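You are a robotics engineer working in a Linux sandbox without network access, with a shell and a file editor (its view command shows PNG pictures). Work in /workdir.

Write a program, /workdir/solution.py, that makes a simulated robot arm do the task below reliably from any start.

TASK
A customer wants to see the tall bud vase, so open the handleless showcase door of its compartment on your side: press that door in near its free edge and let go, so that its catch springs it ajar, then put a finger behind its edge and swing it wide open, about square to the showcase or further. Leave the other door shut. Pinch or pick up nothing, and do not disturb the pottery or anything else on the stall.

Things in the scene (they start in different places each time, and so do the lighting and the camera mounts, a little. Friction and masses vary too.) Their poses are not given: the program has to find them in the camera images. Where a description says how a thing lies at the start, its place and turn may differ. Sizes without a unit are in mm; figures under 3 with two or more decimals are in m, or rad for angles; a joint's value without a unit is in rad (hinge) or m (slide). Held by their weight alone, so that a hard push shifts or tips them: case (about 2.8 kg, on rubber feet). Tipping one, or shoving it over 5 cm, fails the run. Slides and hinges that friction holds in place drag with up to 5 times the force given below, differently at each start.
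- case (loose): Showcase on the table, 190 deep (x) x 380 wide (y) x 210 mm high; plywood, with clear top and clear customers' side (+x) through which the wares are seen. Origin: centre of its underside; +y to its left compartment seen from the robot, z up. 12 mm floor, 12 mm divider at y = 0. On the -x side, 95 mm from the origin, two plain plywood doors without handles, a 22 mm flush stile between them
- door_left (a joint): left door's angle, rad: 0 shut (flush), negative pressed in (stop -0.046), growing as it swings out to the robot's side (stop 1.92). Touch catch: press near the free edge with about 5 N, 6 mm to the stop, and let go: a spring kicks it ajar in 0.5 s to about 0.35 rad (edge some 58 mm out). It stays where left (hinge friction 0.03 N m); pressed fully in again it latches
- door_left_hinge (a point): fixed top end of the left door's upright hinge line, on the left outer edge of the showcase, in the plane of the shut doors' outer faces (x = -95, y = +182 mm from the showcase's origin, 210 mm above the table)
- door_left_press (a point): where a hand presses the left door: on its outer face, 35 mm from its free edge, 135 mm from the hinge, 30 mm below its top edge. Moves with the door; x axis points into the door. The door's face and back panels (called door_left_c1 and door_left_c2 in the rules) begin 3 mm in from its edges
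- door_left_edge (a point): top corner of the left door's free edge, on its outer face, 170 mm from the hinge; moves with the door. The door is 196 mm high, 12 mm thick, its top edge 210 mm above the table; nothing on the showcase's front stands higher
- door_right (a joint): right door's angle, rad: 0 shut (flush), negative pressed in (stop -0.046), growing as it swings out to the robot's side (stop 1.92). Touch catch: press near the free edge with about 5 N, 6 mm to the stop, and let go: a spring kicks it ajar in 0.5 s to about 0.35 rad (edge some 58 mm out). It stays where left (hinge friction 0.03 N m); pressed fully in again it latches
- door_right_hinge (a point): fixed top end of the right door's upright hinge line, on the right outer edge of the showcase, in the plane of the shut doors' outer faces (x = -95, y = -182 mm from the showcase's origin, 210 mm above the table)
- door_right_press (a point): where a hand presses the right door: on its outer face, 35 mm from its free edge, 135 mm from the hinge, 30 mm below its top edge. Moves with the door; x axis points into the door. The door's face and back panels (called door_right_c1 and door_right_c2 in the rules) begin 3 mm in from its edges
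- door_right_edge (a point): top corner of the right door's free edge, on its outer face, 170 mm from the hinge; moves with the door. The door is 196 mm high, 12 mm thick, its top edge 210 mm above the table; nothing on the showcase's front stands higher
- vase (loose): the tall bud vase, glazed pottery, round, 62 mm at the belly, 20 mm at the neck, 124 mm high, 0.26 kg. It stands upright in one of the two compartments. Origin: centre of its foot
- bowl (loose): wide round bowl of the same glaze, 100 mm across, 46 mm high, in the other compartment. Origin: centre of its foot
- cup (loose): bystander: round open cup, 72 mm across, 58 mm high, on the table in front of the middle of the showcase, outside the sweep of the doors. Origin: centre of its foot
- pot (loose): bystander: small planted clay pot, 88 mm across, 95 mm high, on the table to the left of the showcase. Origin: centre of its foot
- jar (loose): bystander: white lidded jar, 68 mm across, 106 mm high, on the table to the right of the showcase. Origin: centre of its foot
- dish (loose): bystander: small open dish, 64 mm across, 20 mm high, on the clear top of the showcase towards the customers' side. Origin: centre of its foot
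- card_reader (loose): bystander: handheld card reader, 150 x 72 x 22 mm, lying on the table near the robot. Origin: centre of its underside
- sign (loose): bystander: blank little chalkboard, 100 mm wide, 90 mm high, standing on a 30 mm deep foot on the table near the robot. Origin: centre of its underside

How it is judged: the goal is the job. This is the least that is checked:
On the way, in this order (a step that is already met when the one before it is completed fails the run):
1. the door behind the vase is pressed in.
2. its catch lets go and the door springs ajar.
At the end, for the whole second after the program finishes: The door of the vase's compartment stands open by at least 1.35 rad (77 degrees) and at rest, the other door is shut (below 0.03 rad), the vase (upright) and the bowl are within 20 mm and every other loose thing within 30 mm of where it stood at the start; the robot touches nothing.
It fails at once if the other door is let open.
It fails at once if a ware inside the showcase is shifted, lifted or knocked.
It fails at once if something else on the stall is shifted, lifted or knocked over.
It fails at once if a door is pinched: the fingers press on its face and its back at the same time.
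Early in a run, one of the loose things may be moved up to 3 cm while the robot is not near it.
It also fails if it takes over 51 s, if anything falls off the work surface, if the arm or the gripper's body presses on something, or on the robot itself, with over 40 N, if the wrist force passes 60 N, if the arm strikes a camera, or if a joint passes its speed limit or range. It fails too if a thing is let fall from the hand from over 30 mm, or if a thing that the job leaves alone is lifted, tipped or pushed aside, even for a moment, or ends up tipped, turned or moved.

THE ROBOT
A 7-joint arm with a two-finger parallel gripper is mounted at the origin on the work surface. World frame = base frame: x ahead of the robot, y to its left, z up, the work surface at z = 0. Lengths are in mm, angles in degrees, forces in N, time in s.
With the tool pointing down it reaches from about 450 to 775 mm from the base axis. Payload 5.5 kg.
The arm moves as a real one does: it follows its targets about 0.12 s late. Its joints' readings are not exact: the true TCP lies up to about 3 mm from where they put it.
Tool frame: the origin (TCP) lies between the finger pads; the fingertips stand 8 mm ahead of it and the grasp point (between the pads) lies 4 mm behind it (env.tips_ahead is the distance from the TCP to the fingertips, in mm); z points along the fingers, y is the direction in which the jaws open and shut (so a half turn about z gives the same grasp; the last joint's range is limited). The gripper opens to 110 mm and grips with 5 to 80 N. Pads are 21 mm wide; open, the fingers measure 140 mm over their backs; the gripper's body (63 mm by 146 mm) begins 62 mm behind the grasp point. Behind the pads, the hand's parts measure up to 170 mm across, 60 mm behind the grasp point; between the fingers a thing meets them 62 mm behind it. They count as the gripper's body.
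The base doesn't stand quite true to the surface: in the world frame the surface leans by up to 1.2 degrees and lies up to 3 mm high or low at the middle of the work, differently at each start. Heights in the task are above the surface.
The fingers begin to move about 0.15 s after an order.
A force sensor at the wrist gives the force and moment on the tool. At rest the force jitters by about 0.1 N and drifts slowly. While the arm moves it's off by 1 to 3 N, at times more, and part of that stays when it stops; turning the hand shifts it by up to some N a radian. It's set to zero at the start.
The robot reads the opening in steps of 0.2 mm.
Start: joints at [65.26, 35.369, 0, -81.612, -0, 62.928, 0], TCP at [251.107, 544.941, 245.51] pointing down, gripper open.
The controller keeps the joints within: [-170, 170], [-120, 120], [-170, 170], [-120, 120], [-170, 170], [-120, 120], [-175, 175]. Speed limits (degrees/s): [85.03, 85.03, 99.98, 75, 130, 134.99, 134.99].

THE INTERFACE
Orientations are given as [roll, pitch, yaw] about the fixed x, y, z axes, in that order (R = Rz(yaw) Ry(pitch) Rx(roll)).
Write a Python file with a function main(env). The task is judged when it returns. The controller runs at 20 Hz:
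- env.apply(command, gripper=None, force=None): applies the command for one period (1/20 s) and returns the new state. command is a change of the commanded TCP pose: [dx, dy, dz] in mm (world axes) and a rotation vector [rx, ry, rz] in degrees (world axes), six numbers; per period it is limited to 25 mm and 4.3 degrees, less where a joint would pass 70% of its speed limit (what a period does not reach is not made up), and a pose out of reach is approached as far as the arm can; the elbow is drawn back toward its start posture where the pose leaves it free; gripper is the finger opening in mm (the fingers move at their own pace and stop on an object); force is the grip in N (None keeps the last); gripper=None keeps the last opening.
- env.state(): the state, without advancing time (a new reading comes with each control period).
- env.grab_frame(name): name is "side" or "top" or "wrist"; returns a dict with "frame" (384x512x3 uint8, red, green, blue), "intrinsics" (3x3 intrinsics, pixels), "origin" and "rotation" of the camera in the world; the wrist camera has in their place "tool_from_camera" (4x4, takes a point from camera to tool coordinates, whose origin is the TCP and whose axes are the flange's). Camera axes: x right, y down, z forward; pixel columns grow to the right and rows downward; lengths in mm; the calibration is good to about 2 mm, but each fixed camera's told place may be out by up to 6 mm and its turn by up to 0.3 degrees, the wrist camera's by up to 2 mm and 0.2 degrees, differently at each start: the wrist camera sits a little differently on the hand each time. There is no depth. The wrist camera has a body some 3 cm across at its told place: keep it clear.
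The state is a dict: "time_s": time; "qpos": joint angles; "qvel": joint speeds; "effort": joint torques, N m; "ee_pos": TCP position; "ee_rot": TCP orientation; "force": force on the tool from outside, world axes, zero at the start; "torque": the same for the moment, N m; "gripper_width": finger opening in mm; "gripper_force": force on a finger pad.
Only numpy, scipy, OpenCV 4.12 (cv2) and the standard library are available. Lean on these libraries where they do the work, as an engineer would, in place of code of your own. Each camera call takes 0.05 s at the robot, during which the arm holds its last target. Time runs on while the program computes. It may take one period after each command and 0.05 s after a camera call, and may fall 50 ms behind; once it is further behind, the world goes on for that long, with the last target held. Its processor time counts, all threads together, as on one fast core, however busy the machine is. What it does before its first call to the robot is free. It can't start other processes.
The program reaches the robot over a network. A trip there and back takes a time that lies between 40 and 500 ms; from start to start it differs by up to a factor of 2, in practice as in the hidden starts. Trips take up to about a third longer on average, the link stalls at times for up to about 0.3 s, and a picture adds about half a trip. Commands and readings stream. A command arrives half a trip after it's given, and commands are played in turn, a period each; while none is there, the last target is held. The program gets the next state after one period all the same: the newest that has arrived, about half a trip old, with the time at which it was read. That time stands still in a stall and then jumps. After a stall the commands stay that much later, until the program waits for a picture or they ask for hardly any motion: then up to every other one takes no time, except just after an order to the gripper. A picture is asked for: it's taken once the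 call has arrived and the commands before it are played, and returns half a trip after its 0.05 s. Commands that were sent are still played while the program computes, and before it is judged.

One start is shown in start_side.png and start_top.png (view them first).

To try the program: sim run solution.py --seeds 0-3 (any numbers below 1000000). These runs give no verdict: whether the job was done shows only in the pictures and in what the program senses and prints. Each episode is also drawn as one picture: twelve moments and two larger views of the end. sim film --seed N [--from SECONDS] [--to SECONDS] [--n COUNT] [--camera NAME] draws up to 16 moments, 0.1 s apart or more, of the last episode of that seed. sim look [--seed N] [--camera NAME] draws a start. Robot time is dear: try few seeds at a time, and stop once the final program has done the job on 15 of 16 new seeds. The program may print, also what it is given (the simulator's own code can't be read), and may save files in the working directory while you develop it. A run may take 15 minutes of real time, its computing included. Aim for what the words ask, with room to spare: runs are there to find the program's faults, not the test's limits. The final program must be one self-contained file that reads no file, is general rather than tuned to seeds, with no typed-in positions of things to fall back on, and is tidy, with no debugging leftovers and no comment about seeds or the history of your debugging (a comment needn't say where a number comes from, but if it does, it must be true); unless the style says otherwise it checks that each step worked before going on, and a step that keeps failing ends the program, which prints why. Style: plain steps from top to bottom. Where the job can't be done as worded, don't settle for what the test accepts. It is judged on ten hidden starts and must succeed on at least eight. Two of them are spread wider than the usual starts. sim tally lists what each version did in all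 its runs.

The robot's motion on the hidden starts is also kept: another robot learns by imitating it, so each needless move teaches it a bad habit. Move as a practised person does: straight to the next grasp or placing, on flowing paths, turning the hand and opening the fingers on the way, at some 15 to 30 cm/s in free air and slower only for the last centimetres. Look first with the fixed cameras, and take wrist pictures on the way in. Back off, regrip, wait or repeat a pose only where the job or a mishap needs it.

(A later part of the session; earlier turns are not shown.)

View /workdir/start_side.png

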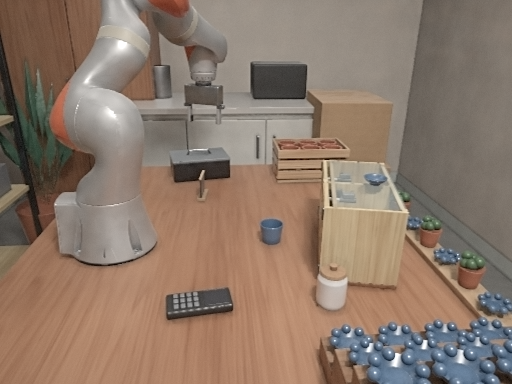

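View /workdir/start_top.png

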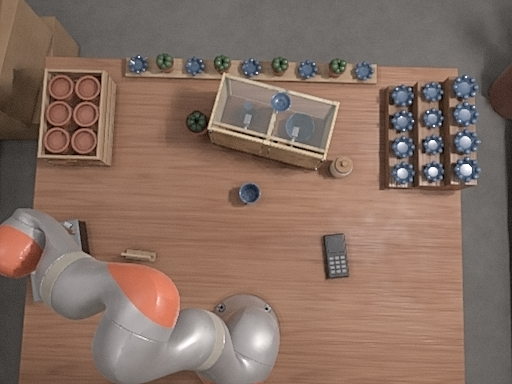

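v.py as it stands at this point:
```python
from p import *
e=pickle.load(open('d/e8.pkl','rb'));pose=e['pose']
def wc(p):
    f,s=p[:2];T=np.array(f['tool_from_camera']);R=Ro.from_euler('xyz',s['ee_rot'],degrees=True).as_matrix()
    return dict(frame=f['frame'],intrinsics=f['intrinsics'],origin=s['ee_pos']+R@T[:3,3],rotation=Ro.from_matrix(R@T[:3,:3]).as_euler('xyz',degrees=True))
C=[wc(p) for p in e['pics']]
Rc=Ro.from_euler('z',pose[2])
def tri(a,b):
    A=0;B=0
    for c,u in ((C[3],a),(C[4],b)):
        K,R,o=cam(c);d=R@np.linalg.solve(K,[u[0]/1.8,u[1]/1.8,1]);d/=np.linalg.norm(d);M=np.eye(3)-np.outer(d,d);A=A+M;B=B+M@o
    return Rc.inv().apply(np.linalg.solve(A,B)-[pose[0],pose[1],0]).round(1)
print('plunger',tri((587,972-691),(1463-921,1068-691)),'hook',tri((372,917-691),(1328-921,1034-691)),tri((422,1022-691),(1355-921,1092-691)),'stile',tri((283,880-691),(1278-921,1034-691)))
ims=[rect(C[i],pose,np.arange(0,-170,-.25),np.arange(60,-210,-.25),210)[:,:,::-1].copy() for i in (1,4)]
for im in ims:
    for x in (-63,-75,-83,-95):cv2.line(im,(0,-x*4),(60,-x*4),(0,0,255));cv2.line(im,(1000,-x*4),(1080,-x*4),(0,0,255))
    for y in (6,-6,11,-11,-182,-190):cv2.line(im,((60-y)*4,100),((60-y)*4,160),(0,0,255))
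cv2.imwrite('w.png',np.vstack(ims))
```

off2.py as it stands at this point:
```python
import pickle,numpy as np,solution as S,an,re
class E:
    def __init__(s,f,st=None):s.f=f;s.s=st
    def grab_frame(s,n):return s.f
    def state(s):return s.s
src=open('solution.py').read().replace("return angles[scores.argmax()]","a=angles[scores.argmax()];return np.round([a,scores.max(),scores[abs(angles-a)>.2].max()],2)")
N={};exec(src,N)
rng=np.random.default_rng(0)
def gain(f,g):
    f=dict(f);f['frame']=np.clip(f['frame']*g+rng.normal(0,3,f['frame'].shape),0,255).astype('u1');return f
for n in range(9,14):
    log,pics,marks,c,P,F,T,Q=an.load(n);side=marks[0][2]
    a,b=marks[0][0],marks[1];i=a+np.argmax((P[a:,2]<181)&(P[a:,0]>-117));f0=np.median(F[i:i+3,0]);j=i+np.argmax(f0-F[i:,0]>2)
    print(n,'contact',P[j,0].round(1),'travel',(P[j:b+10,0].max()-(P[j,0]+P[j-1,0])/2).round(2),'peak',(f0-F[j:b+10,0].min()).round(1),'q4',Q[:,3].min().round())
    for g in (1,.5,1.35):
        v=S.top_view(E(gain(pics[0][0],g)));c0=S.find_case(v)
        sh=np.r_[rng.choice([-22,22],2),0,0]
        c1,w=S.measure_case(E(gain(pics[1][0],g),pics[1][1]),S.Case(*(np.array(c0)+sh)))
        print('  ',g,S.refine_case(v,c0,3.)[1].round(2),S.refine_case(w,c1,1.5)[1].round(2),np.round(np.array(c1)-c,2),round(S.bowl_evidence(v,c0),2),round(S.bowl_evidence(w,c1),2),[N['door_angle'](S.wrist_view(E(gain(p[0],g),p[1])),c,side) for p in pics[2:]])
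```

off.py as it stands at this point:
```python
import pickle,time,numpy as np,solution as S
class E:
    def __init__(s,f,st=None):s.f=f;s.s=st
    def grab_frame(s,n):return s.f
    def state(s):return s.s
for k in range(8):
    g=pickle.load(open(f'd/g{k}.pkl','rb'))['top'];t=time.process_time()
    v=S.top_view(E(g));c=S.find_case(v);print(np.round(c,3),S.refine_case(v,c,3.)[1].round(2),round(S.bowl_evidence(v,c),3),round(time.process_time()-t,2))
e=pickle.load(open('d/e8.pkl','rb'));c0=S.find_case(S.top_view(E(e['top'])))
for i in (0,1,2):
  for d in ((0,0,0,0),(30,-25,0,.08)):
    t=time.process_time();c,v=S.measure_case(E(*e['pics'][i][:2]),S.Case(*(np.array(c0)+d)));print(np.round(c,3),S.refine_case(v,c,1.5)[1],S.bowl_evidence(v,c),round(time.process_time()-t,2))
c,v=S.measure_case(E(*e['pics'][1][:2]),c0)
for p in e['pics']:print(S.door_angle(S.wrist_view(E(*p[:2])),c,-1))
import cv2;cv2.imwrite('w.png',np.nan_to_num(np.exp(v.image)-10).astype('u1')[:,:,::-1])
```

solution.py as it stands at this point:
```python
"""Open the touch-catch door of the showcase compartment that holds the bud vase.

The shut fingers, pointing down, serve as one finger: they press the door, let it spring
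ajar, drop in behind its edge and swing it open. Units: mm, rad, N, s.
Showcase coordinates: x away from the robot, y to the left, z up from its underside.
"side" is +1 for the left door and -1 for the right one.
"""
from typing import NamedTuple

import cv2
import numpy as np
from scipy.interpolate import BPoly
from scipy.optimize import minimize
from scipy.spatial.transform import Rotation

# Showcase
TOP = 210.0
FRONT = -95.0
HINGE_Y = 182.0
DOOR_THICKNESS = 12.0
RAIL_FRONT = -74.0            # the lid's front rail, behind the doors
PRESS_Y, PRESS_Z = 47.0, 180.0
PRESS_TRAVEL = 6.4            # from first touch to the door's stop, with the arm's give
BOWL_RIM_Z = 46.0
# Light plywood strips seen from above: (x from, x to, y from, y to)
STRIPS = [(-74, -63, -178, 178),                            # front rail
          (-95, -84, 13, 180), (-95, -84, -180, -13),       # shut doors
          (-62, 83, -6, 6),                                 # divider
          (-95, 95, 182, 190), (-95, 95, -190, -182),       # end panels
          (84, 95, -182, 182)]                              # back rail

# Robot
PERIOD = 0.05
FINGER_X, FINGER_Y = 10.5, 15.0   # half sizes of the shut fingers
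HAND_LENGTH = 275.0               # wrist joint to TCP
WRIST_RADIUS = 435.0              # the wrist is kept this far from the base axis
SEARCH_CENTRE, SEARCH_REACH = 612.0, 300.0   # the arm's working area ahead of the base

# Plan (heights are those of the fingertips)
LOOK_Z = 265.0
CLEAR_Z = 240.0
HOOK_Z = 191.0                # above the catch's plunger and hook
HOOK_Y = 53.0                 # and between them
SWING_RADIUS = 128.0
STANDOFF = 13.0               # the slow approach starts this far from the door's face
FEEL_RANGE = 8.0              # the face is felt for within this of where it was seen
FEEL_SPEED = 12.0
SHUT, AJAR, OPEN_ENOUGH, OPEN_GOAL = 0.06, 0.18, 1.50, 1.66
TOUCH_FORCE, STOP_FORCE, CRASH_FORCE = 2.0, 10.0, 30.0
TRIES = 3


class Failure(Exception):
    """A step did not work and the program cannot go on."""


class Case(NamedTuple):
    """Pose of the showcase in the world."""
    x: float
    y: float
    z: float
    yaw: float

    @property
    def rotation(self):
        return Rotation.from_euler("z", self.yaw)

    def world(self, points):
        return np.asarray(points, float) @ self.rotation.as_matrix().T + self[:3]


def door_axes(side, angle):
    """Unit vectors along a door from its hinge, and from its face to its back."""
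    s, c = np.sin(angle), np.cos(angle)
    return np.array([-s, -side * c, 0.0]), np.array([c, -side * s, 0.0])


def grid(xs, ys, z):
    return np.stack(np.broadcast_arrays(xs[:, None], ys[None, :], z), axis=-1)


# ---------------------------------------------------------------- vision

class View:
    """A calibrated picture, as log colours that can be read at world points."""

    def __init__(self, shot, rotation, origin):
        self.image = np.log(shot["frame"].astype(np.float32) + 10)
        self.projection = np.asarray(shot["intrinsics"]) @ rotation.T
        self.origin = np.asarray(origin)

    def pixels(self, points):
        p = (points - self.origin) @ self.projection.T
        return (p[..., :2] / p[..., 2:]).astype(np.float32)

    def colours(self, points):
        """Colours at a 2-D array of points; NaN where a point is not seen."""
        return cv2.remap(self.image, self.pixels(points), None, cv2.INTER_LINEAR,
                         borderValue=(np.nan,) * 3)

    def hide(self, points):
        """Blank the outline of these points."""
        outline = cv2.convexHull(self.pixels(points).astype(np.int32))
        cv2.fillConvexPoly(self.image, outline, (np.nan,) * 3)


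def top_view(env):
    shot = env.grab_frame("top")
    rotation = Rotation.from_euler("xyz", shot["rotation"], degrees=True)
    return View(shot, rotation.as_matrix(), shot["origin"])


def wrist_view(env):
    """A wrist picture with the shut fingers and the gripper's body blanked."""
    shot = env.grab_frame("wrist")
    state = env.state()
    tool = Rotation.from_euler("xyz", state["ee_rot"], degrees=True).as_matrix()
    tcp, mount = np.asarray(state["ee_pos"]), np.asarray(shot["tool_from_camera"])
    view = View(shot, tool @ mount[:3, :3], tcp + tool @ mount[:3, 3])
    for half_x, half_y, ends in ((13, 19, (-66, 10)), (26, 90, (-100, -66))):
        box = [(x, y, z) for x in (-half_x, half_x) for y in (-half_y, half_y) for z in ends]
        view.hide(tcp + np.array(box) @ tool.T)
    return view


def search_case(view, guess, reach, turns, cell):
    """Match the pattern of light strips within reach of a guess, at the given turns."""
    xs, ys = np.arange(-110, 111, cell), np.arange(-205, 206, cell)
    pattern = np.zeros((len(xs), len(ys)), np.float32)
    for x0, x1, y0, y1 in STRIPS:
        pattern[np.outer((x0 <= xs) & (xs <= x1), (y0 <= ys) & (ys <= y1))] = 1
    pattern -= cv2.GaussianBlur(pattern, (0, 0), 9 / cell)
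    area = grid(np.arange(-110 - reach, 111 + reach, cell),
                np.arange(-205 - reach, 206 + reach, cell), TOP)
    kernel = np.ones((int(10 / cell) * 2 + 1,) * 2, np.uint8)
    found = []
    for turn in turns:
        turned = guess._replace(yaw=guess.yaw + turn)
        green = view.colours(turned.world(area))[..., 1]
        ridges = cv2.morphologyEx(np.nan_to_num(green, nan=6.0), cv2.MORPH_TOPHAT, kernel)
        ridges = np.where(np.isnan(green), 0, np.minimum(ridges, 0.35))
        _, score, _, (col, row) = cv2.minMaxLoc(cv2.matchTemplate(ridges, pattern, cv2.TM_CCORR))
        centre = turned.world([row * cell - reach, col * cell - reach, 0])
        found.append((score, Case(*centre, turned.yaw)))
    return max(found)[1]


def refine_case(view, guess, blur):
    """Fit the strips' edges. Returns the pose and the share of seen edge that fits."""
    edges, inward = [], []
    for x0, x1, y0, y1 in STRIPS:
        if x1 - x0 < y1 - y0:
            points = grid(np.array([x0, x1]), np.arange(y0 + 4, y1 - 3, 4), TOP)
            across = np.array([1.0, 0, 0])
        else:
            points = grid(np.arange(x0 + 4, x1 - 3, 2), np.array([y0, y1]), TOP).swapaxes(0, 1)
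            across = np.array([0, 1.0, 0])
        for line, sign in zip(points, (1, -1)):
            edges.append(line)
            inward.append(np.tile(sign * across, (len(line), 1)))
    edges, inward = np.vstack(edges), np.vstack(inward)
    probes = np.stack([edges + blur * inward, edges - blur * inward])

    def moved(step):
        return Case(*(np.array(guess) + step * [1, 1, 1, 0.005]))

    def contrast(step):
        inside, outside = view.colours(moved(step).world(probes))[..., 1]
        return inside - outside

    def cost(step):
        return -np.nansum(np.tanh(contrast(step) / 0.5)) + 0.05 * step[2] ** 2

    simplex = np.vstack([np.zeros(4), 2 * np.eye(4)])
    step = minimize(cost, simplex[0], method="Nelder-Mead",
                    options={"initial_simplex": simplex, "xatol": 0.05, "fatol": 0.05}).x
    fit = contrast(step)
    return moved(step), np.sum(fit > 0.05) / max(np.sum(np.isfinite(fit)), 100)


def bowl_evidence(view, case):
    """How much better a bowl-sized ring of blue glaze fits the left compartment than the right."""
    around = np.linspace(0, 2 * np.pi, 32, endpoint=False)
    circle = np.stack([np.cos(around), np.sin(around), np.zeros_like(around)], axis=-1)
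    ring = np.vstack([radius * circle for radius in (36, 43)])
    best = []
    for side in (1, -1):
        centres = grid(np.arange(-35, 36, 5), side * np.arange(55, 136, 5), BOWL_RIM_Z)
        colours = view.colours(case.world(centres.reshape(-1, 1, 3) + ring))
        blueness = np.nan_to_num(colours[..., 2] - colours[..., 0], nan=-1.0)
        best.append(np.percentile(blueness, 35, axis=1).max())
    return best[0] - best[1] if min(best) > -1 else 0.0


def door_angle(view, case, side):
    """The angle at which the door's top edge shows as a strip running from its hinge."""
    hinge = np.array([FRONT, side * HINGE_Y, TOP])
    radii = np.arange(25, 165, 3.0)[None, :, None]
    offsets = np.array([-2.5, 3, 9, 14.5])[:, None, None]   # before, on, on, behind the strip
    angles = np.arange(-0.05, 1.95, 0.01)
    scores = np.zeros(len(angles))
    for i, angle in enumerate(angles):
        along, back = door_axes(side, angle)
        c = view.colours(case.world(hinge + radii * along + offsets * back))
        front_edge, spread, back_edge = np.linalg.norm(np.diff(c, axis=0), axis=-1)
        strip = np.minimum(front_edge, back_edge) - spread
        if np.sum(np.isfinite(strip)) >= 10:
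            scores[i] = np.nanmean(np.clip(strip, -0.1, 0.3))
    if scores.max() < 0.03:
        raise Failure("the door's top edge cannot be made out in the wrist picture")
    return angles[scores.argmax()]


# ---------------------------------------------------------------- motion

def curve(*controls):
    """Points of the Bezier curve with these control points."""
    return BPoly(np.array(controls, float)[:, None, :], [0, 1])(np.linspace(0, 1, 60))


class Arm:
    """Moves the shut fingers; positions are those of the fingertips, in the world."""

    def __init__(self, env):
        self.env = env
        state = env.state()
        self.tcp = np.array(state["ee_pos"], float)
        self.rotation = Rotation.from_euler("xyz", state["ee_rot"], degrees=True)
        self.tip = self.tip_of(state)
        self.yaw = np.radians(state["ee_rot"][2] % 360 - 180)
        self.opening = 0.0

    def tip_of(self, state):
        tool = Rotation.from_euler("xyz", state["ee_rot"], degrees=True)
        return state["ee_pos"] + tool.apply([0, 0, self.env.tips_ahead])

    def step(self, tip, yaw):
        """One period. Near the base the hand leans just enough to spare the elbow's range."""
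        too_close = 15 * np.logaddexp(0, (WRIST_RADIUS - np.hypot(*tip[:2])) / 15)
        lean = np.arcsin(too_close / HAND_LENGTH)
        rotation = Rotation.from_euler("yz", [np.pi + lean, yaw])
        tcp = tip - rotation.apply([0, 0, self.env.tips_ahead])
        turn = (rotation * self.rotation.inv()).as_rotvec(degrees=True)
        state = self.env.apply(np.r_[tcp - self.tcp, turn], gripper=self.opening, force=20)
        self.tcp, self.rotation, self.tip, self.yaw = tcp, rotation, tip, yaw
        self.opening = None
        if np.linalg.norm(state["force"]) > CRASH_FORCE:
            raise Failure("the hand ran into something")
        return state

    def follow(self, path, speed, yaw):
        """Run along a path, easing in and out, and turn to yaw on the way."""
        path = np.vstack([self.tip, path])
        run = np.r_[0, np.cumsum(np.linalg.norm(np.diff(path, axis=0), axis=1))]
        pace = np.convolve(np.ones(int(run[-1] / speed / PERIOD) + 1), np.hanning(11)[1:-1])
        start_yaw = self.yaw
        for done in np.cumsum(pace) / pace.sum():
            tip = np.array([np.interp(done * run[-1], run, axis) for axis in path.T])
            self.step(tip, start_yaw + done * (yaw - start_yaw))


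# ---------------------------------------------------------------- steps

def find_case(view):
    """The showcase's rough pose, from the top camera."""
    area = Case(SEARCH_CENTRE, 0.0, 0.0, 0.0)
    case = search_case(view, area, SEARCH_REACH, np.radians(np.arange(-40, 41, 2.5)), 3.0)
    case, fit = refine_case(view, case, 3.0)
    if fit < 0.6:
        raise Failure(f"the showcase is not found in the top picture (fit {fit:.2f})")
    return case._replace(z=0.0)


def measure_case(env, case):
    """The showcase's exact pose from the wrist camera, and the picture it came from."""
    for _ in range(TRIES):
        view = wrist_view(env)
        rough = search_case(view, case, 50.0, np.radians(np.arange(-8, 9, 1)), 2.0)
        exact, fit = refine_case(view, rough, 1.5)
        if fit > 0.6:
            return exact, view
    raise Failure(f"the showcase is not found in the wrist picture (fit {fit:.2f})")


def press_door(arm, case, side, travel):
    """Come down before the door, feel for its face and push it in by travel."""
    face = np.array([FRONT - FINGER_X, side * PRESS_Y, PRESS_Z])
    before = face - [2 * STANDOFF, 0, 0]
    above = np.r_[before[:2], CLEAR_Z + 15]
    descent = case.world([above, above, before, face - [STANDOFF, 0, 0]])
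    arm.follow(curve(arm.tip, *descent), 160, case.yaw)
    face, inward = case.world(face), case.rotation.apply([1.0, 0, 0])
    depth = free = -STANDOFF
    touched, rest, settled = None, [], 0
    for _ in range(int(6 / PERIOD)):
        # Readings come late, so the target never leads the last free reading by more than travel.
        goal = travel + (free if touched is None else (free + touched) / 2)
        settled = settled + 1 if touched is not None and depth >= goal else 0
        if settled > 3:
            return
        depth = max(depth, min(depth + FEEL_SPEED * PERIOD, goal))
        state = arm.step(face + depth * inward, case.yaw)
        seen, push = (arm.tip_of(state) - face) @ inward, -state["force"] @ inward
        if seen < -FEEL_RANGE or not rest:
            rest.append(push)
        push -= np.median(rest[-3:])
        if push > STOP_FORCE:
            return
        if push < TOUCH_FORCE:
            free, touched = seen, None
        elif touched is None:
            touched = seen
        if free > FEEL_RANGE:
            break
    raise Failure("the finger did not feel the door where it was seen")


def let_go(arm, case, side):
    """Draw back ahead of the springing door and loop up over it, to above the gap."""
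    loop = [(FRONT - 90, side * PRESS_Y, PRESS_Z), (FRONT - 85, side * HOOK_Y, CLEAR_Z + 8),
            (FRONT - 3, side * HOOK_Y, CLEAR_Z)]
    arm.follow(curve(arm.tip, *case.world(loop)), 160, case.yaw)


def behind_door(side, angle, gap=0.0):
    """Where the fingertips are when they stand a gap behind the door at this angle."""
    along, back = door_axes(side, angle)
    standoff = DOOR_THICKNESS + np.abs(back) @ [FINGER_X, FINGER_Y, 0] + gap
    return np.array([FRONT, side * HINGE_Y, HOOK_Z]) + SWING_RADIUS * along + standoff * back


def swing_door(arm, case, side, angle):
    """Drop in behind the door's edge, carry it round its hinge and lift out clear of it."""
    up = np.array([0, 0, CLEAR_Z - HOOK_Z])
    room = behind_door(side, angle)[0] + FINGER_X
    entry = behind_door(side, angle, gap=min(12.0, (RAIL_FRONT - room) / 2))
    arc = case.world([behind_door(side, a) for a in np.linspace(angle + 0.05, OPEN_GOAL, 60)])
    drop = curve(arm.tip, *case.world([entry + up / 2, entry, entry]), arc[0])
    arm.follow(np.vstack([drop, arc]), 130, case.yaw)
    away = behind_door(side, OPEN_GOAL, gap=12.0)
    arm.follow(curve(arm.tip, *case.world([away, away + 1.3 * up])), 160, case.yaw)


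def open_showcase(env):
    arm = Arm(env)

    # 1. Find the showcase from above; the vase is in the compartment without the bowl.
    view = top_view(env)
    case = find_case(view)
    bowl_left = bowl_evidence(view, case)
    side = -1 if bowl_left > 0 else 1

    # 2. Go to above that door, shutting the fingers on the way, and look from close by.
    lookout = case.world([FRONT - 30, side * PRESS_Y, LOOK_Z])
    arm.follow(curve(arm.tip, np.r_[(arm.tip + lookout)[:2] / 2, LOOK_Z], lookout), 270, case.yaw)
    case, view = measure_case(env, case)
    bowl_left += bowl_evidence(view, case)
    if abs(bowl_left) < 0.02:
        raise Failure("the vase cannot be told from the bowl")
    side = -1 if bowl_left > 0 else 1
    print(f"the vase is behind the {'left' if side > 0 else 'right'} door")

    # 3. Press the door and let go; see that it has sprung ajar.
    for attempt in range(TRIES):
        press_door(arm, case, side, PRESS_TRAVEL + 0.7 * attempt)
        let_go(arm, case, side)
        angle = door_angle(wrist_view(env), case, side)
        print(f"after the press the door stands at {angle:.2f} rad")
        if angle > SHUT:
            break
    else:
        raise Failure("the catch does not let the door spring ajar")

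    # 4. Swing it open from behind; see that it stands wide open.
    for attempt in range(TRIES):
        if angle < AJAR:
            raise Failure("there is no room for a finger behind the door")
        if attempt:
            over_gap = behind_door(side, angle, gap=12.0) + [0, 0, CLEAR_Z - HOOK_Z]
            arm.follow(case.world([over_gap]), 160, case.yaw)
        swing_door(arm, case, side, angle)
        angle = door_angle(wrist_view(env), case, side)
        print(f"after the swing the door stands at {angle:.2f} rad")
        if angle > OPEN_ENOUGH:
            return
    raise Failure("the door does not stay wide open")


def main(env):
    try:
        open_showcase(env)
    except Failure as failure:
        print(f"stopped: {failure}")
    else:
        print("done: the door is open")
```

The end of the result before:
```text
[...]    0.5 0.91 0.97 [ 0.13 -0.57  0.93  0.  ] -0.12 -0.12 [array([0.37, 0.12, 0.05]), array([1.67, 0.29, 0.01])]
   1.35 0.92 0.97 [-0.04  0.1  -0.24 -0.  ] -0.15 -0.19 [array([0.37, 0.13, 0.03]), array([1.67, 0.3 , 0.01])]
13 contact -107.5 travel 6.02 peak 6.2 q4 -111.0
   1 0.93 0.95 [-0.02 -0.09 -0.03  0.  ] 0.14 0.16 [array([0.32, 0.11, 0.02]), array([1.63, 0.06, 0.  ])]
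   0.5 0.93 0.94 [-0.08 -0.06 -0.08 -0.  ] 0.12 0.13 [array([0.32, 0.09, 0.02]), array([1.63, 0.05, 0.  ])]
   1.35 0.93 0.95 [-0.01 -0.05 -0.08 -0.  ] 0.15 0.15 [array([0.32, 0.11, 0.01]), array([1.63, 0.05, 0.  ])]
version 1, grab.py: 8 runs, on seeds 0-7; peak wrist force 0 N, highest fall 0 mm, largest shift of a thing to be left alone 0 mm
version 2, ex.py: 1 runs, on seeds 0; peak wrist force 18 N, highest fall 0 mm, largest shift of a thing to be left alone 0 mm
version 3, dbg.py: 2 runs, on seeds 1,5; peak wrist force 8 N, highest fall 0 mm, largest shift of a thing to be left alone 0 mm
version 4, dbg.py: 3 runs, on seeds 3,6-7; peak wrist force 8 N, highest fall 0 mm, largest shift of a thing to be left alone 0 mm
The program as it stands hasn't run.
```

```bash
cd /workdir; cat > v.py <<'E'
import pickle,cv2,numpy as np
L=lambda n,i:pickle.load(open(f'd/r{n}.pkl','rb'))[1][i][0]['frame'][:300,:,::-1]
cv2.imwrite('w.png',cv2.resize(np.vstack([np.hstack([L(11,2),L(13,3)]),np.hstack([L(10,1),L(13,2)]),np.hstack([L(12,2),L(9,2)])]),None,fx=1.8,fy=1.8,interpolation=cv2.INTER_CUBIC))
E
python3 v.py
```

View /workdir/w.png

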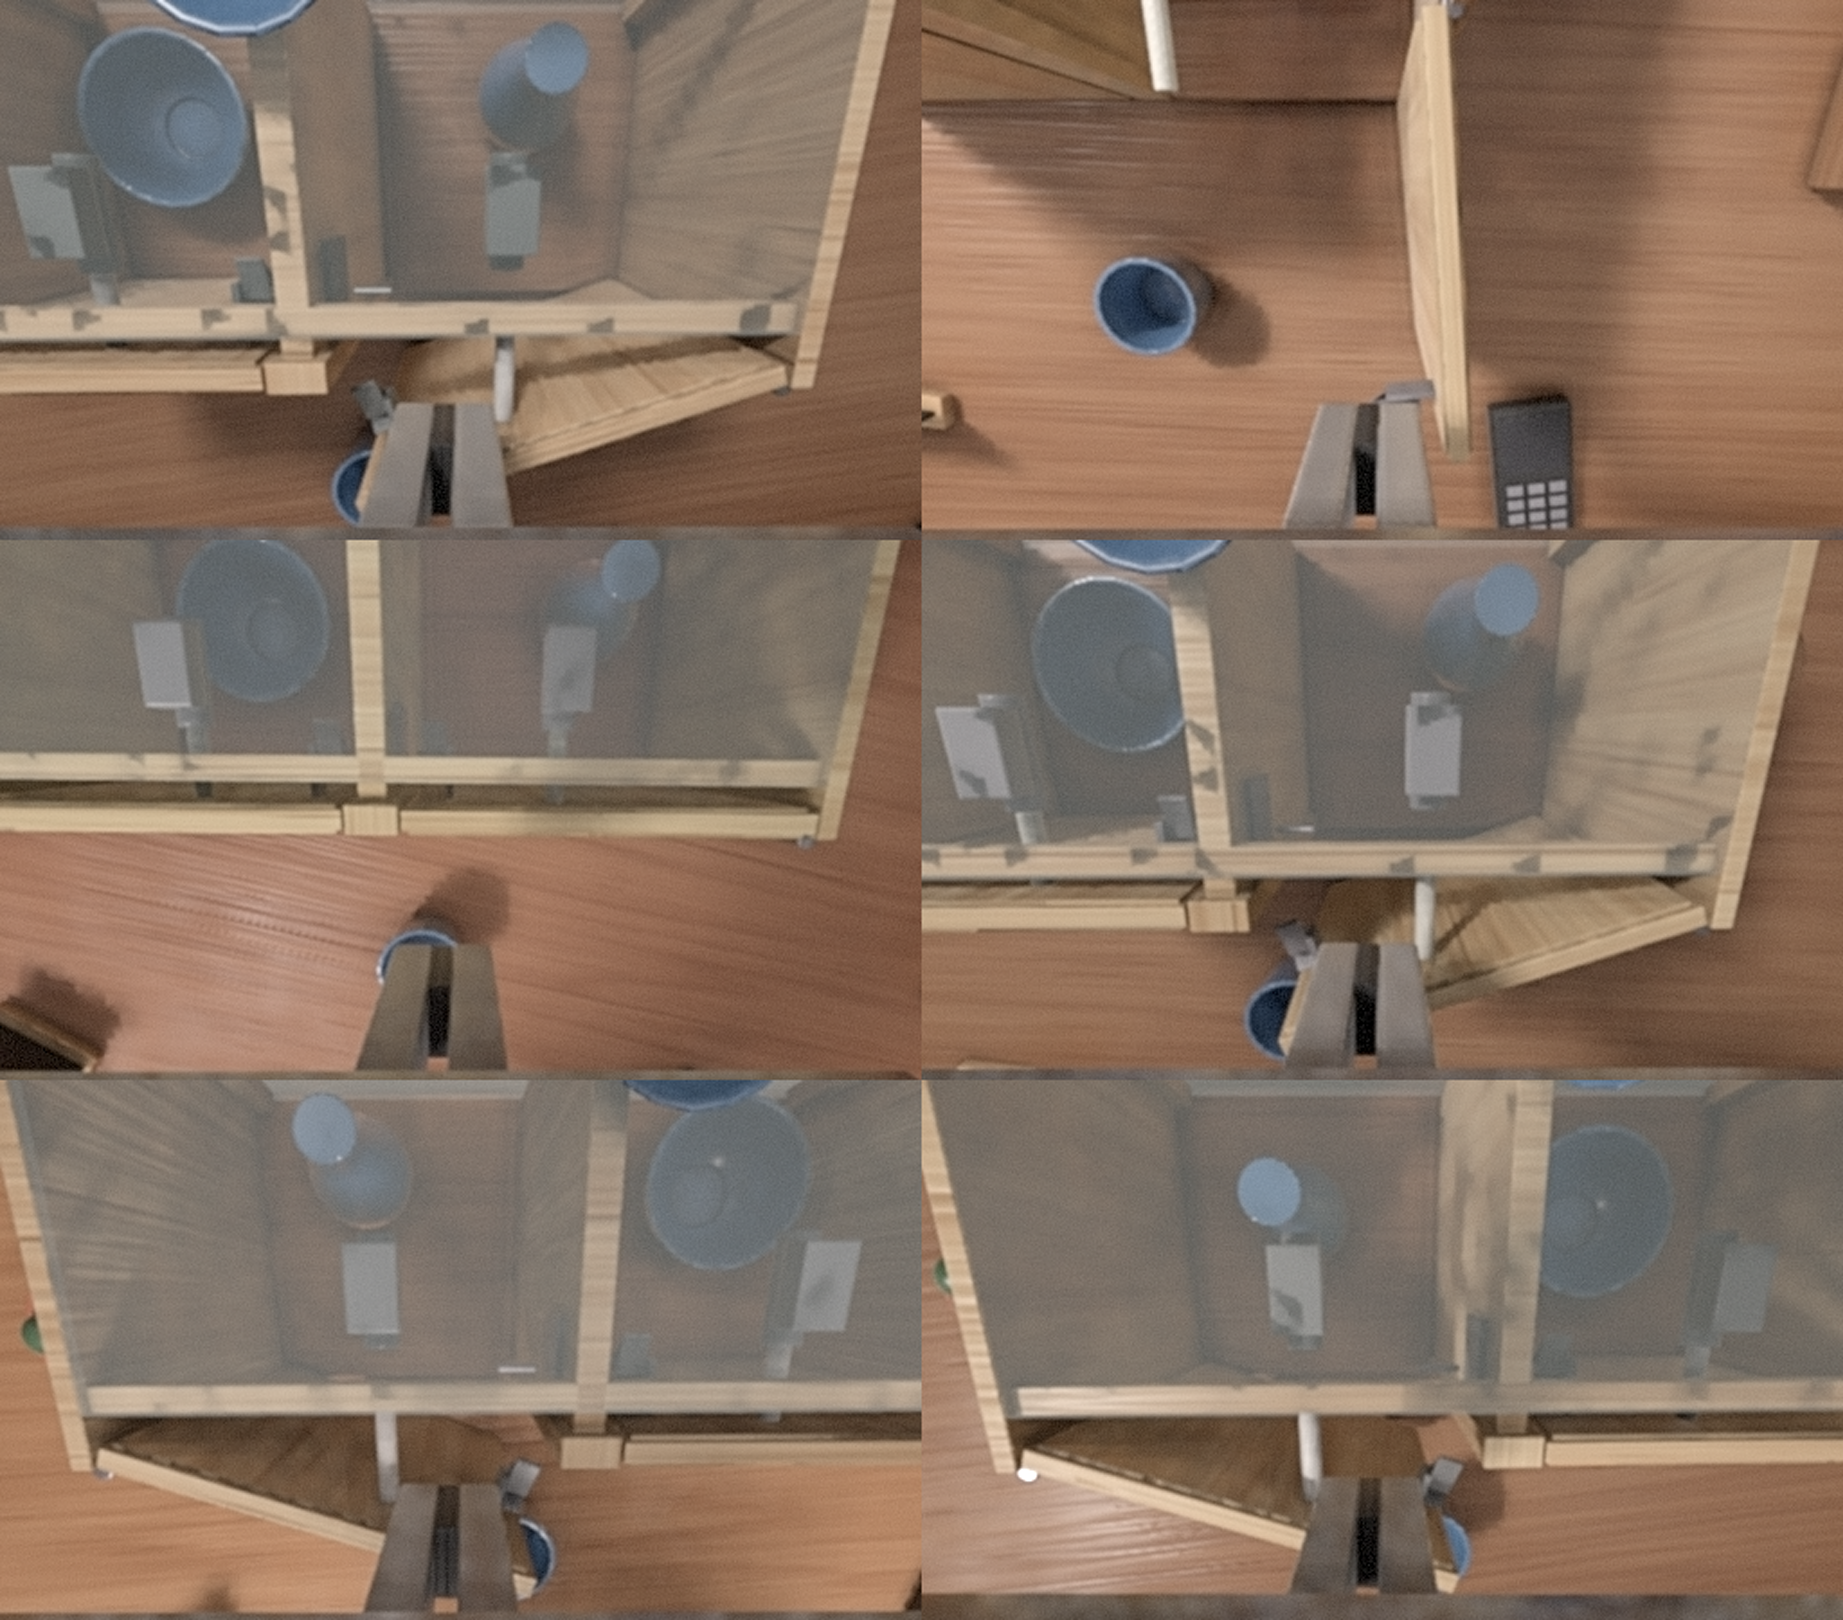

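```bash
cd /workdir; python3 - <<'E'
s=open('solution.py').read()
def R(a,b):
    global s
    assert s.count(a)==1,a
    s=s.replace(a,b)
R('''def top_view(env):''','''def yellowness(colours):
    """High on plywood and low on the table or glass, in light and shade alike."""
    return colours @ [-0.5, 1.0, -0.5]


def top_view(env):''')
R('''        inside, outside = view.colours(moved(step).world(probes))[..., 1]
''','''        colours = view.colours(moved(step).world(probes))
        inside, outside = colours[..., 1] + 4 * yellowness(colours)
''')
a=s.index("def door_angle");b=s.index("# ---------------------------------------------------------------- motion")
s=s[:a]+'''def door_angle(view, case, side):
    """The angle at which the door's top edge stands out against the table before it."""
    hinge = np.array([FRONT, side * HINGE_Y, TOP])
    radii = np.arange(25, 165, 3.0)[None, :, None]
    offsets = np.array([-4, -2, 2, 4])[:, None, None]   # two before the face, two on the door
    angles = np.arange(-0.05, 1.95, 0.01)
    scores = np.zeros(len(angles))
    for i, angle in enumerate(angles):
        along, back = door_axes(side, angle)
        hue = yellowness(view.colours(case.world(hinge + radii * along + offsets * back)))
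        rise = hue[2:].mean(axis=0) - hue[:2].mean(axis=0)
        if np.sum(np.isfinite(rise)) >= 10:
            scores[i] = np.nanmedian(rise)
    if scores.max() < 0.025:
        raise Failure("the door's top edge cannot be made out in the wrist picture")
    return angles[scores.argmax()]


'''+s[b:]
open('solution.py','w').write(s)
E
sed -i 's/max()\],2)/max()],3)/' off2.py; cat >> off2.py <<'E'
    print('   shut:',N['door_angle'](S.wrist_view(E(*pics[1])),c,side),'z from 2nd pic',np.round(np.array(S.refine_case(S.wrist_view(E(*pics[2])),c,1.5)[0])-c,2))
E
python3 off2.py; python3 off.py
```

```text
9 contact -109.1 travel 5.67 peak 6.7 q4 -111.0
   1 0.92 0.94 [-0.11 -0.62  1.08 -0.  ] -0.17 -0.15 [array([0.34 , 0.038, 0.012]), array([1.66 , 0.048, 0.017])]
   0.5 0.88 0.87 [-0.01 -0.63  0.79 -0.  ] -0.14 -0.13 [array([0.33 , 0.044, 0.018]), array([1.64 , 0.04 , 0.024])]
   1.35 0.96 0.96 [ 0.03 -0.01  0.23 -0.  ] -0.17 -0.17 [array([0.34 , 0.081, 0.015]), array([1.64 , 0.09 , 0.014])]
   shut: [0.    0.039 0.002] z from 2nd pic [0.9  3.07 0.15 0.01]
10 contact -106.1 travel 5.66 peak 6.4 q4 -103.0
   1 0.93 0.97 [ 0.26 -2.64 -3.39 -0.  ] 0.14 0.12 [array([0.3  , 0.079, 0.013]), array([1.65 , 0.073, 0.017])]
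   0.5 0.86 0.94 [ 0.47 -3.17 -3.68 -0.  ] 0.12 0.09 [array([0.3  , 0.081, 0.035]), array([1.64 , 0.076, 0.028])]
   1.35 0.88 0.99 [ 0.03 -3.22 -3.73  0.  ] 0.15 0.12 [array([0.3  , 0.103, 0.016]), array([1.64 , 0.085, 0.02 ])]
   shut: [0.    0.076 0.002] z from 2nd pic [ 0.3  -0.81 -4.46  0.  ]
11 contact -108.0 travel 5.95 peak 7.0 q4 -110.0
   1 0.96 0.96 [-0.28 -0.11 -0.18  0.  ] 0.22 0.27 [array([0.35 , 0.044, 0.016]), array([1.66 , 0.049, 0.018])]
   0.5 0.93 0.91 [-0.33 -0.34 -0.32  0.  ] 0.21 0.26 [array([0.33 , 0.066, 0.032]), array([1.67, 0.04, 0.02])]
   1.35 0.95 0.98 [0.03 0.16 0.15 0.  ] 0.22 0.26 [array([0.35 , 0.044, 0.016]), array([1.64 , 0.092, 0.01 ])]
   shut: [0.02  0.042 0.005] z from 2nd pic [-0.54  2.65  0.05  0.01]
12 contact -106.9 travel 5.91 peak 6.0 q4 -110.0
   1 0.88 0.93 [ 0.2  -0.01 -0.13 -0.  ] -0.14 -0.17 [array([0.34 , 0.033, 0.021]), array([1.65 , 0.032, 0.015])]
   0.5 0.84 0.89 [-0.12 -0.82  1.07 -0.  ] -0.12 -0.13 [array([0.34 , 0.031, 0.017]), array([1.66 , 0.034, 0.023])]
   1.35 0.91 0.95 [-0.11  0.03 -0.28 -0.  ] -0.15 -0.18 [array([0.32 , 0.057, 0.01 ]), array([1.65 , 0.057, 0.01 ])]
   shut: [0.    0.034 0.001] z from 2nd pic [0.34 2.91 0.56 0.  ]
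13 contact -107.5 travel 6.02 peak 6.2 q4 -111.0
   1 0.92 0.94 [-0.    0.18  0.44  0.  ] 0.14 0.16 [array([0.3  , 0.048, 0.026]), array([1.65 , 0.057, 0.026])]
   0.5 0.91 0.88 [-0.09  0.07 -0.05  0.  ] 0.13 0.13 [array([0.31 , 0.054, 0.05 ]), array([1.64 , 0.05 , 0.023])]
   1.35 0.95 0.96 [-0.09 -0.02 -0.08 -0.  ] 0.15 0.15 [array([0.31 , 0.049, 0.012]), array([1.64 , 0.092, 0.027])]
   shut: [0.01  0.052 0.002] z from 2nd pic [-0.13  2.41  0.08  0.  ]
[ 6.42714e+02 -2.40890e+01  0.00000e+00 -2.47000e-01] 0.89 0.202 0.46
[6.6628e+02 4.7221e+01 0.0000e+00 2.2400e-01] 0.94 0.149 0.45
[ 6.96144e+02  3.76910e+01  0.00000e+00 -2.07000e-01] 0.93 0.197 0.46
[6.3286e+02 3.8450e+00 0.0000e+00 4.1000e-02] 0.94 0.15 0.5
[ 6.60182e+02 -7.74610e+01  0.00000e+00 -2.12000e-01] 0.87 0.17 0.44
[ 6.24772e+02 -5.81060e+01  0.00000e+00 -1.15000e-01] 0.96 -0.171 0.48
[ 6.1424e+02  3.1446e+01  0.0000e+00 -5.9000e-02] 0.91 -0.155 0.46
[ 6.88648e+02  7.72470e+01  0.00000e+00 -1.38000e-01] 0.96 0.231 0.45
[ 6.39461e+02 -2.76390e+01  4.97000e-01 -2.47000e-01] 0.9698924731182795 0.1831452 0.16
[ 6.39463e+02 -2.76590e+01  4.70000e-01 -2.47000e-01] 0.9698924731182795 0.18314925 0.15
[ 6.39585e+02 -2.72350e+01  8.43000e-01 -2.45000e-01] 0.9655172413793104 0.18473372 0.15
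[ 6.3959e+02 -2.7163e+01  8.1100e-01 -2.4500e-01] 0.9655172413793104 0.18410152 0.13
[ 6.38809e+02 -2.65830e+01 -2.57000e-01 -2.37000e-01] 0.9777777777777777 -0.06323839 0.1
[ 6.38764e+02 -2.65670e+01 -3.88000e-01 -2.37000e-01] 0.9779735682819384 -0.06379938 0.1
6.938893903907228e-18
6.938893903907228e-18
6.938893903907228e-18
0.3400000000000001
0.32000000000000006
```

```bash
cd /workdir; python3 - <<'E'
s=open('solution.py').read()
def R(a,b):
    global s
    assert s.count(a)==1,a
    s=s.replace(a,b)
a=s.index("def door_angle");b=s.index("# ---------------------------------------------------------------- motion")
s=s[:a]+'''def door_angle(view, case, side):
    """The angle at which a sharp line from the hinge has plywood behind it and table before it."""
    hinge = np.array([FRONT, side * HINGE_Y, TOP])
    radii = np.arange(25, 165, 3.0)[None, :, None]
    offsets = np.array([-12, -9, -6, -2, 2, 5, 7, 9])[:, None, None]   # from the door's face
    angles = np.arange(-0.05, 1.95, 0.01)
    scores = np.zeros(len(angles))
    for i, angle in enumerate(angles):
        along, back = door_axes(side, angle)
        colours = view.colours(case.world(hinge + radii * along + offsets * back))
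        colours = colours[:, np.isfinite(colours).all(axis=(0, 2))]
        if colours.shape[1] >= 10:
            hue = yellowness(colours)
            yellower = np.median(hue[5:].mean(axis=0) - hue[:3].mean(axis=0))
            sharpness = np.linalg.norm(colours[4] - colours[3], axis=-1)
            scores[i] = yellower * np.tanh(sharpness / 0.25).mean()
    if scores.max() < 0.01:
        raise Failure("the door's top edge cannot be made out in the wrist picture")
    return angles[scores.argmax()]


'''+s[b:]
R('''        exact, fit = refine_case(view, rough, 1.5)
''','''        closer, _ = refine_case(view, rough, 4.0)
        exact, fit = refine_case(view, closer, 1.5)
''')
R("colours[..., 1] + 4 * yellowness","colours[..., 1] + 3 * yellowness")
R("colours @ [-0.5, 1.0, -0.5]","colours[..., 1] - (colours[..., 0] + colours[..., 2]) / 2")
open('solution.py','w').write(s)
E
sed -i "s/^    print('   shut.*//" off2.py; cat >> off2.py <<'E'
    r=[S.measure_case(E(*pics[1]),S.Case(*(np.array(c0)+np.r_[rng.uniform(-30,30,2),0,rng.uniform(-.08,.08)])))[0] for _ in range(12)]
    print('   shut:',N['door_angle'](S.wrist_view(E(*pics[1])),c,side),'spread',np.ptp(r,axis=0).round(2))
E
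python3 off2.py; python3 off.py
```

```text
9 contact -109.1 travel 5.67 peak 6.7 q4 -111.0
   1 0.93 0.96 [ 0.14 -0.01  0.35  0.  ] -0.17 -0.16 [array([0.33 , 0.042, 0.011]), array([1.63 , 0.055, 0.013])]
   0.5 0.9 0.9 [-0.09 -0.49  0.68  0.  ] -0.14 -0.13 [array([0.31 , 0.044, 0.017]), array([1.64 , 0.056, 0.014])]
   1.35 0.96 0.96 [ 0.02 -0.02  0.26 -0.  ] -0.17 -0.17 [array([0.34 , 0.063, 0.011]), array([1.65 , 0.093, 0.016])]
   shut: [0.    0.044 0.001] spread [0.06 6.74 8.94 0.  ]
10 contact -106.1 travel 5.66 peak 6.4 q4 -103.0
   1 0.92 0.98 [ 0.34 -3.39 -3.72  0.  ] 0.14 0.13 [array([0.29 , 0.089, 0.016]), array([1.64 , 0.081, 0.03 ])]
   0.5 0.9 0.96 [ 0.41 -2.69 -3.39  0.  ] 0.13 0.09 [array([0.28 , 0.083, 0.022]), array([1.62 , 0.079, 0.033])]
   1.35 0.89 0.99 [ 0.04 -3.13 -3.88  0.  ] 0.15 0.12 [array([0.29 , 0.107, 0.006]), array([1.64 , 0.099, 0.029])]
   shut: [-0.01   0.081  0.001] spread [0.04 0.09 0.12 0.  ]
11 contact -108.0 travel 5.95 peak 7.0 q4 -110.0
   1 0.95 0.96 [-0.07 -0.03 -0.61 -0.  ] 0.22 0.26 [array([0.3  , 0.055, 0.007]), array([1.64 , 0.046, 0.012])]
   0.5 0.95 0.93 [ 0.04 -0.12  0.59 -0.  ] 0.2 0.23 [array([0.3  , 0.048, 0.016]), array([1.65 , 0.048, 0.014])]
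   1.35 0.94 0.97 [-0.05  0.17  0.47 -0.  ] 0.22 0.26 [array([0.32 , 0.06 , 0.007]), array([1.65 , 0.109, 0.013])]
   shut: [0.    0.048 0.002] spread [0.12 0.25 0.42 0.  ]
12 contact -106.9 travel 5.91 peak 6.0 q4 -110.0
   1 0.89 0.96 [ 0.11 -0.1   0.04 -0.  ] -0.15 -0.17 [array([0.33 , 0.033, 0.005]), array([1.67 , 0.036, 0.008])]
   0.5 0.86 0.91 [ 0.14 -0.25  0.61 -0.  ] -0.13 -0.13 [array([0.35 , 0.038, 0.009]), array([1.65 , 0.037, 0.023])]
   1.35 0.92 0.97 [-0.01  0.14 -0.28 -0.  ] -0.16 -0.18 [array([0.34 , 0.048, 0.006]), array([1.67 , 0.057, 0.009])]
   shut: [0.    0.036 0.   ] spread [0.14 3.8  5.06 0.  ]
13 contact -107.5 travel 6.02 peak 6.2 q4 -111.0
   1 0.93 0.96 [0.03 0.09 0.02 0.  ] 0.14 0.15 [array([0.29 , 0.049, 0.007]), array([1.63 , 0.054, 0.021])]
   0.5 0.91 0.92 [ 0.1  -0.2   0.03  0.  ] 0.12 0.12 [array([0.31 , 0.063, 0.017]), array([1.65 , 0.057, 0.027])]
   1.35 0.94 0.96 [-0.18 -0.09 -0.14 -0.  ] 0.15 0.16 [array([0.31 , 0.057, 0.007]), array([1.65 , 0.106, 0.018])]
   shut: [0.   0.06 0.  ] spread [0.38 1.28 5.28 0.  ]
[ 6.42477e+02 -2.41810e+01  0.00000e+00 -2.47000e-01] 0.89 0.202 0.44
[6.6618e+02 4.7158e+01 0.0000e+00 2.2400e-01] 0.94 0.149 0.43
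[ 6.96156e+02  3.77250e+01  0.00000e+00 -2.07000e-01] 0.93 0.198 0.45
[6.32293e+02 3.79300e+00 0.00000e+00 4.10000e-02] 0.94 0.151 0.45
[ 6.60187e+02 -7.72980e+01  0.00000e+00 -2.12000e-01] 0.87 0.17 0.45
[ 6.24669e+02 -5.80430e+01  0.00000e+00 -1.15000e-01] 0.96 -0.172 0.44
[ 6.1415e+02  3.1376e+01  0.0000e+00 -5.9000e-02] 0.91 -0.155 0.44
[ 6.88648e+02  7.72460e+01  0.00000e+00 -1.38000e-01] 0.96 0.231 0.44
[ 6.39472e+02 -2.76390e+01  4.66000e-01 -2.47000e-01] 0.9634408602150538 0.18315789 0.18
[ 6.38389e+02 -3.02010e+01 -3.05900e+00 -2.46000e-01] 0.8354430379746836 0.17913944 0.18
[ 6.39629e+02 -2.71900e+01  8.41000e-01 -2.45000e-01] 0.9655172413793104 0.18526933 0.19
[ 6.39599e+02 -2.71910e+01  8.08000e-01 -2.45000e-01] 0.9655172413793104 0.18449527 0.18
[ 6.37666e+02 -2.30850e+01 -9.81000e+00 -2.40000e-01] 0.9390243902439024 -0.06513126 0.22
[ 6.38551e+02 -2.37430e+01 -6.57500e+00 -2.41000e-01] 0.941908713692946 -0.06051621 0.2
-0.009999999999999995
-0.009999999999999995
6.938893903907228e-18
0.3400000000000001
0.3100000000000001
```

```bash
cd /workdir; python3 - <<'E'
s=open('solution.py').read()
def R(a,b):
    global s
    assert s.count(a)==1,a
    s=s.replace(a,b)
R('''        closer, _ = refine_case(view, rough, 4.0)
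        exact, fit = refine_case(view, closer, 1.5)
''','''        exact, fit = refine_case(view, rough, 1.5, heights=(-7, -2.5, 2.5, 7))
''')
R('''def refine_case(view, guess, blur):
    """Fit the strips' edges. Returns the pose and the share of seen edge that fits."""''',
'''def refine_case(view, guess, blur, heights=(0,)):
    """Fit the strips' edges from each trial height; return the best pose and the share that fits."""''')
R('''
    def moved(step):
        return Case(*(np.array(guess) + step * [1, 1, 1, 0.005]))
''','''    sight = guess.world([FRONT, 0, TOP]) - view.origin

    def moved(step):
        """Height changes go along the line of sight, which keeps the stile's place in the picture."""
        shift = np.r_[step[:2], 0] + step[2] * sight / sight[2]
        return Case(*(guess[:3] + shift), guess.yaw + 0.005 * step[3])
''')
R('''    step = minimize(cost, simplex[0], method="Nelder-Mead",
                    options={"initial_simplex": simplex, "xatol": 0.05, "fatol": 0.05}).x
''','''    starts = [simplex + [0, 0, height, 0] for height in heights]
    fits = [minimize(cost, start[0], method="Nelder-Mead",
                     options={"initial_simplex": start, "xatol": 0.15, "fatol": 0.5})
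            for start in starts]
    step = min(fits, key=lambda result: result.fun).x
''')
open('solution.py','w').write(s)
E
python3 off2.py | cut -c1-110; python3 off.py
```

```text
9 contact -109.1 travel 5.67 peak 6.7 q4 -111.0
   1 0.93 0.95 [ 0.15 -0.    0.22  0.  ] -0.17 -0.16 [array([0.33 , 0.042, 0.011]), array([1.63 , 0.055, 0.013
   0.5 0.9 0.9 [-0.02 -0.67  0.83 -0.  ] -0.15 -0.12 [array([0.31 , 0.044, 0.017]), array([1.64 , 0.056, 0.014
   1.35 0.95 0.96 [ 0.03 -0.03  0.24 -0.  ] -0.17 -0.17 [array([0.34 , 0.063, 0.011]), array([1.65 , 0.093, 0.
   shut: [0.    0.044 0.001] spread [0.07 0.08 0.14 0.  ]
10 contact -106.1 travel 5.66 peak 6.4 q4 -103.0
   1 0.92 0.98 [ 0.31 -3.4  -3.76  0.  ] 0.14 0.13 [array([0.29 , 0.089, 0.016]), array([1.64 , 0.081, 0.03 ])
   0.5 0.9 0.96 [ 0.14 -3.27 -4.47  0.  ] 0.13 0.11 [array([0.28 , 0.083, 0.022]), array([1.62 , 0.079, 0.033]
   1.35 0.89 0.99 [ 0.02 -3.14 -3.87  0.  ] 0.15 0.12 [array([0.29 , 0.107, 0.006]), array([1.64 , 0.099, 0.02
   shut: [-0.01   0.081  0.001] spread [0.09 0.12 0.19 0.  ]
11 contact -108.0 travel 5.95 peak 7.0 q4 -110.0
   1 0.95 0.96 [0.1  0.17 0.51 0.  ] 0.22 0.27 [array([0.3  , 0.055, 0.007]), array([1.64 , 0.046, 0.012])]
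   0.5 0.95 0.94 [ 0.05 -0.06  0.58  0.  ] 0.2 0.23 [array([0.3  , 0.048, 0.016]), array([1.65 , 0.048, 0.014]
   1.35 0.94 0.96 [-0.21 -0.25 -0.37 -0.  ] 0.22 0.26 [array([0.32 , 0.06 , 0.007]), array([1.65 , 0.109, 0.01
   shut: [0.    0.048 0.002] spread [0.15 0.29 0.48 0.  ]
12 contact -106.9 travel 5.91 peak 6.0 q4 -110.0
   1 0.89 0.96 [ 0.1   0.01 -0.23 -0.  ] -0.15 -0.17 [array([0.33 , 0.033, 0.005]), array([1.67 , 0.036, 0.008
   0.5 0.86 0.9 [ 0.36 -0.56  1.64 -0.  ] -0.13 -0.14 [array([0.35 , 0.038, 0.009]), array([1.65 , 0.037, 0.02
   1.35 0.92 0.97 [ 0.13  0.18  0.22 -0.  ] -0.16 -0.18 [array([0.34 , 0.048, 0.006]), array([1.67 , 0.057, 0.
   shut: [0.    0.036 0.   ] spread [0.1  0.31 0.61 0.  ]
13 contact -107.5 travel 6.02 peak 6.2 q4 -111.0
   1 0.93 0.96 [-0.05  0.12  0.08  0.  ] 0.15 0.15 [array([0.29 , 0.049, 0.007]), array([1.63 , 0.054, 0.021])
   0.5 0.91 0.93 [ 0.13 -0.14  0.05  0.  ] 0.12 0.12 [array([0.31 , 0.063, 0.017]), array([1.65 , 0.057, 0.027
   1.35 0.94 0.97 [-0.16 -0.16 -0.16 -0.  ] 0.15 0.15 [array([0.31 , 0.057, 0.007]), array([1.65 , 0.106, 0.01
   shut: [0.   0.06 0.  ] spread [0.06 0.06 0.19 0.  ]
[ 6.42547e+02 -2.40850e+01  0.00000e+00 -2.47000e-01] 0.89 0.203 0.33
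[6.66294e+02 4.72370e+01 0.00000e+00 2.24000e-01] 0.94 0.15 0.31
[ 6.96078e+02  3.76080e+01  0.00000e+00 -2.07000e-01] 0.93 0.197 0.31
[6.32397e+02 3.86400e+00 0.00000e+00 4.10000e-02] 0.94 0.151 0.33
[ 6.60182e+02 -7.73770e+01  0.00000e+00 -2.13000e-01] 0.87 0.169 0.33
[ 6.24385e+02 -5.79230e+01  0.00000e+00 -1.15000e-01] 0.96 -0.173 0.31
[ 6.14441e+02  3.14250e+01  0.00000e+00 -6.00000e-02] 0.91 -0.156 0.32
[ 6.89102e+02  7.74440e+01  0.00000e+00 -1.38000e-01] 0.96 0.23 0.3
[ 6.39501e+02 -2.76450e+01  5.01000e-01 -2.47000e-01] 0.9634408602150538 0.18250501 0.13
[ 6.39466e+02 -2.76550e+01  4.39000e-01 -2.47000e-01] 0.9634408602150538 0.18319368 0.15
[ 6.39657e+02 -2.71480e+01  8.89000e-01 -2.45000e-01] 0.9655172413793104 0.18496704 0.13
[ 6.39642e+02 -2.72010e+01  8.70000e-01 -2.46000e-01] 0.9655172413793104 0.18521675 0.19
[ 6.38306e+02 -2.55140e+01 -3.36300e+00 -2.37000e-01] 0.9871794871794872 -0.057157874 0.21
[ 6.38511e+02 -2.49950e+01 -4.05800e+00 -2.38000e-01] 0.9828326180257511 -0.06621492 0.21
-0.009999999999999995
-0.009999999999999995
6.938893903907228e-18
0.3400000000000001
0.32000000000000006
```

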